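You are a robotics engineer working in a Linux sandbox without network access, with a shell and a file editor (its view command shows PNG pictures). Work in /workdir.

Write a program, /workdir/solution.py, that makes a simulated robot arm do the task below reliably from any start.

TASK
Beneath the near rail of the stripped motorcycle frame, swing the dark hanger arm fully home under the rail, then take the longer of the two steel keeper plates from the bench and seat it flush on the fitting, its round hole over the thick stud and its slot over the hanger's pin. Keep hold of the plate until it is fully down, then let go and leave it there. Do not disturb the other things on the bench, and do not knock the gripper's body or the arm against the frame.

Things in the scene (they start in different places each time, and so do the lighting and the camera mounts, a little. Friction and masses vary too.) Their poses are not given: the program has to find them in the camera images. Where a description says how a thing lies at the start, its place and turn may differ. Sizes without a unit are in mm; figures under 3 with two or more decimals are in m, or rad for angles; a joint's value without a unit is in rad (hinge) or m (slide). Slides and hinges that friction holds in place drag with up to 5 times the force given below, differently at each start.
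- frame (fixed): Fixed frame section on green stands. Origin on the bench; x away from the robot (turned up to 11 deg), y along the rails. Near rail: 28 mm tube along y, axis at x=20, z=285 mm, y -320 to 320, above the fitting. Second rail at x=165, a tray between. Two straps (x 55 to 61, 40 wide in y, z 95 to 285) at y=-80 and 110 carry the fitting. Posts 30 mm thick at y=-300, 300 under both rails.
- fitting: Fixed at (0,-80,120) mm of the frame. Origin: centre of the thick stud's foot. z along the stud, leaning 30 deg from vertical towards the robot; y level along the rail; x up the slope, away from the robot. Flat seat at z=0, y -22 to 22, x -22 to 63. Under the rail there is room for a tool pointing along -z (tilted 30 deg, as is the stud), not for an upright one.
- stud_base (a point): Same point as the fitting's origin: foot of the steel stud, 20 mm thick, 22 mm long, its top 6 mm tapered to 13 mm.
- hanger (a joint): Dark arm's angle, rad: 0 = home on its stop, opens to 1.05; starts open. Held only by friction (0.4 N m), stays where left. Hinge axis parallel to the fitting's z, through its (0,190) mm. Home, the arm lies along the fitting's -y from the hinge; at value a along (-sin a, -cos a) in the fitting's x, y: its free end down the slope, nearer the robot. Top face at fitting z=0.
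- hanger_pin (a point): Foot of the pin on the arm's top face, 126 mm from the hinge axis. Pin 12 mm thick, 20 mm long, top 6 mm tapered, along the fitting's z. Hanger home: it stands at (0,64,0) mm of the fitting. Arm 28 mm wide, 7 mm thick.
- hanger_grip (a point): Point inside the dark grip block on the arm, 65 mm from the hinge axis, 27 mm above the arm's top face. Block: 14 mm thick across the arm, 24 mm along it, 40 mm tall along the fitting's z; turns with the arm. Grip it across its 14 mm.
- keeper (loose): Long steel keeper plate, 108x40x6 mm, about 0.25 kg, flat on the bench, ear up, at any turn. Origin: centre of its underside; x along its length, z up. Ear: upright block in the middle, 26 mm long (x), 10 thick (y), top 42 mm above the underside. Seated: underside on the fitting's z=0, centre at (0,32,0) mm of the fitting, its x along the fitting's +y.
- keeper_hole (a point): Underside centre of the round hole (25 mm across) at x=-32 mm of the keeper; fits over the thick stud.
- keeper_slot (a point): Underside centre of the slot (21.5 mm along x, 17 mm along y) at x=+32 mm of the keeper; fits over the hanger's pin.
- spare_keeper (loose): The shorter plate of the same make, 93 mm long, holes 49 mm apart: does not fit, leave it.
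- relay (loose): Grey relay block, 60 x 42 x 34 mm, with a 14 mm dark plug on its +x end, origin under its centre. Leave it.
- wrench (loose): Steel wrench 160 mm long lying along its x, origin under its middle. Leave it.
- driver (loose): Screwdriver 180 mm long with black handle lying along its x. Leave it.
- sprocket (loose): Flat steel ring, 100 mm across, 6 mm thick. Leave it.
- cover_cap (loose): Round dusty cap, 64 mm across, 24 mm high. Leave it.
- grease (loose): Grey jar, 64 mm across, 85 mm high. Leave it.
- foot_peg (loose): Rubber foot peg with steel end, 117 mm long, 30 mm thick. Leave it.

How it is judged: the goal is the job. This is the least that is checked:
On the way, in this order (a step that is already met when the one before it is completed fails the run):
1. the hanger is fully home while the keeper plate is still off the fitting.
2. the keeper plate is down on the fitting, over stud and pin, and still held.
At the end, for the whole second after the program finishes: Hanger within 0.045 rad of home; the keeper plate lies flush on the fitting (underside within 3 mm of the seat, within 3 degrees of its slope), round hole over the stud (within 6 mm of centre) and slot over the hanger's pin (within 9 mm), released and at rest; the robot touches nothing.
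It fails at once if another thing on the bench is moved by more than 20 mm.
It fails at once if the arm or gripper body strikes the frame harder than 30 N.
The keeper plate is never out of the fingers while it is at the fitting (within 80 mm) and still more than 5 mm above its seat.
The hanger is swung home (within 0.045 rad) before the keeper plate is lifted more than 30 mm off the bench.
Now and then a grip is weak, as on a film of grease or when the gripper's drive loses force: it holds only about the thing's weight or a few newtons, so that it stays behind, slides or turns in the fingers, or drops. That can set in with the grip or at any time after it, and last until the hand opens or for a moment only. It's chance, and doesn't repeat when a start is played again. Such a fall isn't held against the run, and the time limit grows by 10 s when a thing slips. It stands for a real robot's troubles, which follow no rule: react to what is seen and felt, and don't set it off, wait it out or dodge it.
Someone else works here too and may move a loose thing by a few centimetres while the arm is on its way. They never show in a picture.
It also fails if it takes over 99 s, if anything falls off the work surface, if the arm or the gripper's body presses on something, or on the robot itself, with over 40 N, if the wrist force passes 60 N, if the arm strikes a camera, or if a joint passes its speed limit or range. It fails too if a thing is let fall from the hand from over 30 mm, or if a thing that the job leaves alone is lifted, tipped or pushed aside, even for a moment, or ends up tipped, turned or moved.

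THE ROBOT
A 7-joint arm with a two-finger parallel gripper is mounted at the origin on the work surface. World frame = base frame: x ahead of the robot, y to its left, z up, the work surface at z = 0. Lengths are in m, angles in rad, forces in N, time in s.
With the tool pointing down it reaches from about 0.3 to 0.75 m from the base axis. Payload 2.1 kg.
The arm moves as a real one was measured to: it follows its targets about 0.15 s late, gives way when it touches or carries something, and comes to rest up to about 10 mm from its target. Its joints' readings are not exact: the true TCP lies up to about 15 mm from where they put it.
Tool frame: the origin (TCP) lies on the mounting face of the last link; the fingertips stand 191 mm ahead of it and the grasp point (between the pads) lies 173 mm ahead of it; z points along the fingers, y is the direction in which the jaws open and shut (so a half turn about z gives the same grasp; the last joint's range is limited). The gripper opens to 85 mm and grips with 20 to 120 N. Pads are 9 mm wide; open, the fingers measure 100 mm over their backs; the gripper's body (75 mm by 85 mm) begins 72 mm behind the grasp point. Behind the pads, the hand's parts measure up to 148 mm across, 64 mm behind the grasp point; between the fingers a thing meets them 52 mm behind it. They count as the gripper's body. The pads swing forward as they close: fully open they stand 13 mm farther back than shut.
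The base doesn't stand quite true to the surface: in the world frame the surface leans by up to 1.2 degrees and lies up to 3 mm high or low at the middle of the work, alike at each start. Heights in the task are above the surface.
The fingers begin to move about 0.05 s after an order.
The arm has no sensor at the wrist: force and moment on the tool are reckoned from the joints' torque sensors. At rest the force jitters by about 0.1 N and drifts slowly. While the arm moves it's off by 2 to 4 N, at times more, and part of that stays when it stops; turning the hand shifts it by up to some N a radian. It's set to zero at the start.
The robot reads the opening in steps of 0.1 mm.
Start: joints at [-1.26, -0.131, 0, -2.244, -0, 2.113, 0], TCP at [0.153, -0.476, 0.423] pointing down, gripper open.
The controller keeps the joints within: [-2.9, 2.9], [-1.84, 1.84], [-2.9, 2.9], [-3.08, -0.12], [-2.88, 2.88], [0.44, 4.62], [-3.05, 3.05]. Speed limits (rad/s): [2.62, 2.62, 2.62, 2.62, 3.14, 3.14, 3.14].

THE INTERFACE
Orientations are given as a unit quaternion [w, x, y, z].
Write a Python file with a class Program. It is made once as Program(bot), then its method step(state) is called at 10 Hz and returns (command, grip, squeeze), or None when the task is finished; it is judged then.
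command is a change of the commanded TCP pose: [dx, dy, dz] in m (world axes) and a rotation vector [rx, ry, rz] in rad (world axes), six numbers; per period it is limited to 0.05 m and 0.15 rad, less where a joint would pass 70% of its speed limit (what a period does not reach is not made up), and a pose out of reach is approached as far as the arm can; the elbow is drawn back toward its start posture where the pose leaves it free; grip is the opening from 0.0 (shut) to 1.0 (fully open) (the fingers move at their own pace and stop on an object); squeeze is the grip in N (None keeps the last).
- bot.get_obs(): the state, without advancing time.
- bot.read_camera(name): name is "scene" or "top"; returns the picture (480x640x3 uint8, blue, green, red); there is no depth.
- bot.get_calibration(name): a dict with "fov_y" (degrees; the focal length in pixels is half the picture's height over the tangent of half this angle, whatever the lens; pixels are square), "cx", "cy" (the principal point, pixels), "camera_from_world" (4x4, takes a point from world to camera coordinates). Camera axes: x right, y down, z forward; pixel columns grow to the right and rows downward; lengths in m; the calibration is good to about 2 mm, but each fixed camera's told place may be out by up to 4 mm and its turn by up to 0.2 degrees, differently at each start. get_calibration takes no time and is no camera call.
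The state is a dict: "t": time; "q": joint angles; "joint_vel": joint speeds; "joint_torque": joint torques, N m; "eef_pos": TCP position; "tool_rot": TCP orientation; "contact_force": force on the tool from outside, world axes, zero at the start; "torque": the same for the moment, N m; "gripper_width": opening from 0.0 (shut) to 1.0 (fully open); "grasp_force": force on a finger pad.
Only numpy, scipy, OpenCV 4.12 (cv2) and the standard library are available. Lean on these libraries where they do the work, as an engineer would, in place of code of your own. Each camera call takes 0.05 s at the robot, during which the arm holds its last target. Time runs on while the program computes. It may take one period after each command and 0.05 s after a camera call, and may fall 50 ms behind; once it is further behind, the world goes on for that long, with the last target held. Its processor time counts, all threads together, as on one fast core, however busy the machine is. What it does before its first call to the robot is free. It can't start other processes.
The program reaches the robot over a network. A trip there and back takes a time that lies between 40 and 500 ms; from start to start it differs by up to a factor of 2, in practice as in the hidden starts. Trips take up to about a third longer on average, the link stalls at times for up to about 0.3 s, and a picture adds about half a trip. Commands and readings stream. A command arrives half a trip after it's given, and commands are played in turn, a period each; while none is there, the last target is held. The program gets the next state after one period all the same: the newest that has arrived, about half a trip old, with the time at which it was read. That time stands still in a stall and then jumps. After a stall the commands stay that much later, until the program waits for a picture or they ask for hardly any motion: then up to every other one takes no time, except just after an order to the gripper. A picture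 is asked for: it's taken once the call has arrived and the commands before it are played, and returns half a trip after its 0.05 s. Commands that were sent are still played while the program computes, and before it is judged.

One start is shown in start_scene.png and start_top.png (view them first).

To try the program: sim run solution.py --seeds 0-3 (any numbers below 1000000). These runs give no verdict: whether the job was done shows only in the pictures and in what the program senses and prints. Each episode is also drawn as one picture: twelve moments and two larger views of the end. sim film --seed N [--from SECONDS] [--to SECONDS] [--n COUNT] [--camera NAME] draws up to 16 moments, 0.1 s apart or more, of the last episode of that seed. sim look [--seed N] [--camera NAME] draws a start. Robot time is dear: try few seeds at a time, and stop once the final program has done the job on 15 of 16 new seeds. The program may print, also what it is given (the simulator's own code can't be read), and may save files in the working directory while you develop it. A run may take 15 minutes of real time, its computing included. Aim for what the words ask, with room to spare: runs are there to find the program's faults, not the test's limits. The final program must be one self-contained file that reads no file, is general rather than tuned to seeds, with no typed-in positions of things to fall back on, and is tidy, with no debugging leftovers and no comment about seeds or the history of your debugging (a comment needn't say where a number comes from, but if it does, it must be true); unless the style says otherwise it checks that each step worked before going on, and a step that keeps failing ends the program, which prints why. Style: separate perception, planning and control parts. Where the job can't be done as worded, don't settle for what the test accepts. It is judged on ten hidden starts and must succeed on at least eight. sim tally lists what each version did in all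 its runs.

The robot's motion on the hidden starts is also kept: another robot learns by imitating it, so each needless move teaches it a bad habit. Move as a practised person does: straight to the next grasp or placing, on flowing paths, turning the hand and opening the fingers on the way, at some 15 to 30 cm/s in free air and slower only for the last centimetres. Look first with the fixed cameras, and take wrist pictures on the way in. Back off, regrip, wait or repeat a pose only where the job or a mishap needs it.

View /workdir/start_scene.png

View /workdir/start_top.png

```bash
cd /workdir; ls -la; sim --help; sim run --help; sim look --help; sim film --help; nproc; python3 -V
```

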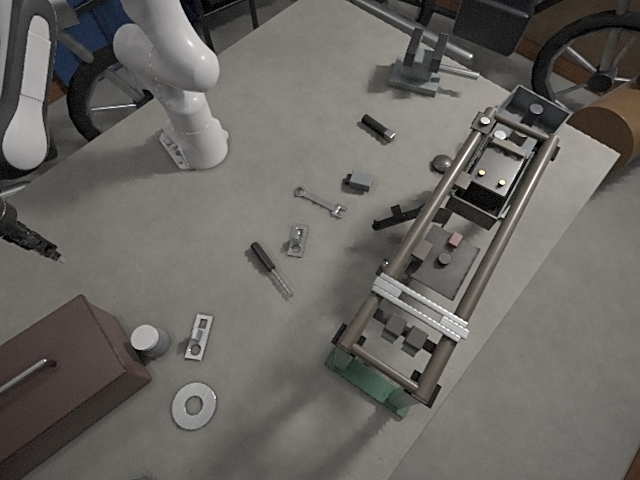

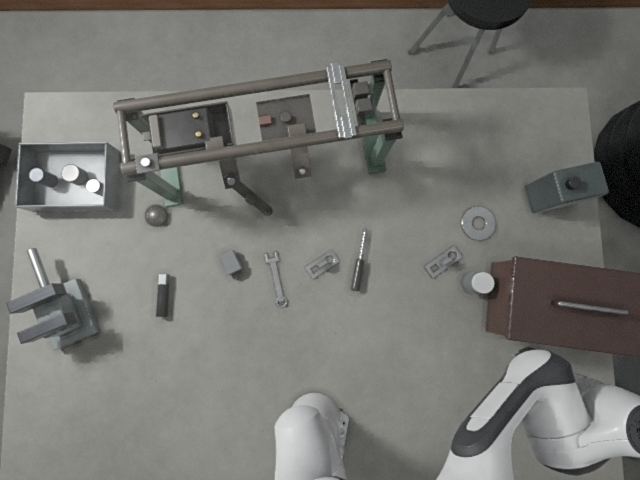

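```text
total 808
drwxr-xr-x  3 agent agent   4096 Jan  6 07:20 .
drwxr-xr-x 23 root  root    4096 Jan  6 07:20 ..
drwxr-xr-x  2 agent agent   4096 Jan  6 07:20 pics
-rw-r--r--  1 agent agent 438355 Jan  1  1970 start_scene.png
-rw-r--r--  1 agent agent 369330 Jan  1  1970 start_top.png
usage: sim [-h] {run,look,film,tally} ...

positional arguments:
  {run,look,film,tally}

options:
  -h, --help            show this help message and exit
usage: sim run [-h] [--seeds SEEDS] [--film] program

positional arguments:
  program

options:
  -h, --help     show this help message and exit
  --seeds SEEDS
  --film
usage: sim look [-h] [--seed SEED] [--camera CAMERA]

options:
  -h, --help       show this help message and exit
  --seed SEED
  --camera CAMERA
usage: sim film [-h] [--seed SEED] [--from START] [--to STOP] [--n N]
                [--camera CAMERA]

options:
  -h, --help       show this help message and exit
  --seed SEED
  --from START
  --to STOP
  --n N
  --camera CAMERA
4
Python 3.13.15
```

```bash
cd /workdir; ls pics; mkdir -p data; cat > probe.py <<'E'
import numpy as np, cv2, pickle, time, os
class Program:
    def __init__(s,bot):
        s.bot=bot
        o=bot.get_obs(); print(o)
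        d={'obs':o}
        for c in ('scene','top'):
            d[c]=[bot.read_camera(c) for _ in range(2)]; d[c+'_cal']=bot.get_calibration(c); print(d[c+'_cal']); print(bot.get_obs()['t'])
        n=len([f for f in os.listdir('/workdir/data') if f.startswith('s')])
        pickle.dump(d,open('/workdir/data/s%d.pkl'%n,'wb'))
    def step(s,st): return None
E
time sim run probe.py --seeds 0; ls data pics; time sim look --seed 1; sim tally; pip list 2>/dev/null
```

```text
seed 0: ran (2.21 s)
  peaks (forces smoothed over 0.04 s; joint_speed as a share of its limit): {'wrist_N': 0.05, 'joint_speed': 0.0}
  printed:
    {'t': 0.0, 'q': array([-1.26000170e+00, -1.31984659e-01,  3.60035849e-05, -2.24517517e+00,
            6.19872794e-09,  2.11265191e+00,  3.02083358e-06]), 'joint_vel': array([-0.00228713, -0.00062401, -0.0021833 ,  0.00047638,  0.00106857,
            0.00382494,  0.00021961]), 'joint_torque': array([ 6.17457956e-03, -2.60331772e+01, -1.45401399e-01,  2.33900621e+01,
            6.89540547e-01,  2.45167362e+00,  8.56587641e-02]), 'eef_pos': array([ 0.15280596, -0.47566917,  0.42247841]), 'tool_rot': array([-1.56743281e-04,  8.08036600e-01, -5.89132227e-01, -2.19002677e-04]), 'contact_force': array([0., 0., 0.]), 'torque': array([-0.00151885, -0.00098245, -0.0022846 ]), 'grasp_force': 0.0, 'gripper_width': 0.999344262295082}
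    {'fov_y': 62.65037343637309, 'cx': 320.0161529978432, 'cy': 237.24588237791235, 'camera_from_world': array([[ 0.72470406,  0.689051  ,  0.00357083, -0.34485354],
           [ 0.61904219, -0.64877931, -0.44257448, -0.26839151],
           [-0.3026397 ,  0.32294602, -0.89672464,  1.24758482],
           [ 0.        ,  0.        ,  0.        ,  1.        ]])}
    0.4
    {'fov_y': 58.66019836691705, 'cx': 319.32253284426764, 'cy': 236.60607575387786, 'camera_from_world': array([[-0.00592243, -0.99996525, -0.00586676, -0.02184555],
           [-0.9936676 ,  0.00654322, -0.11216899,  0.50573329],
           [ 0.11220348,  0.00516529, -0.99367183,  1.18065601],
           [ 0.        ,  0.        ,  0.        ,  1.        ]])}
    0.8417
1 run
data:
s0.pkl

pics:
picture: /workdir/pics/look_1.png
version 1, probe.py: 1 runs, on seeds 0; peak wrist force 0 N, highest fall 0 mm, largest shift of a thing to be left alone 0 mm
The program as it stands hasn't run.

real	0m4.959s
user	0m0.020s
sys	0m0.008s

real	0m2.708s
user	0m0.031s
sys	0m0.004s
```

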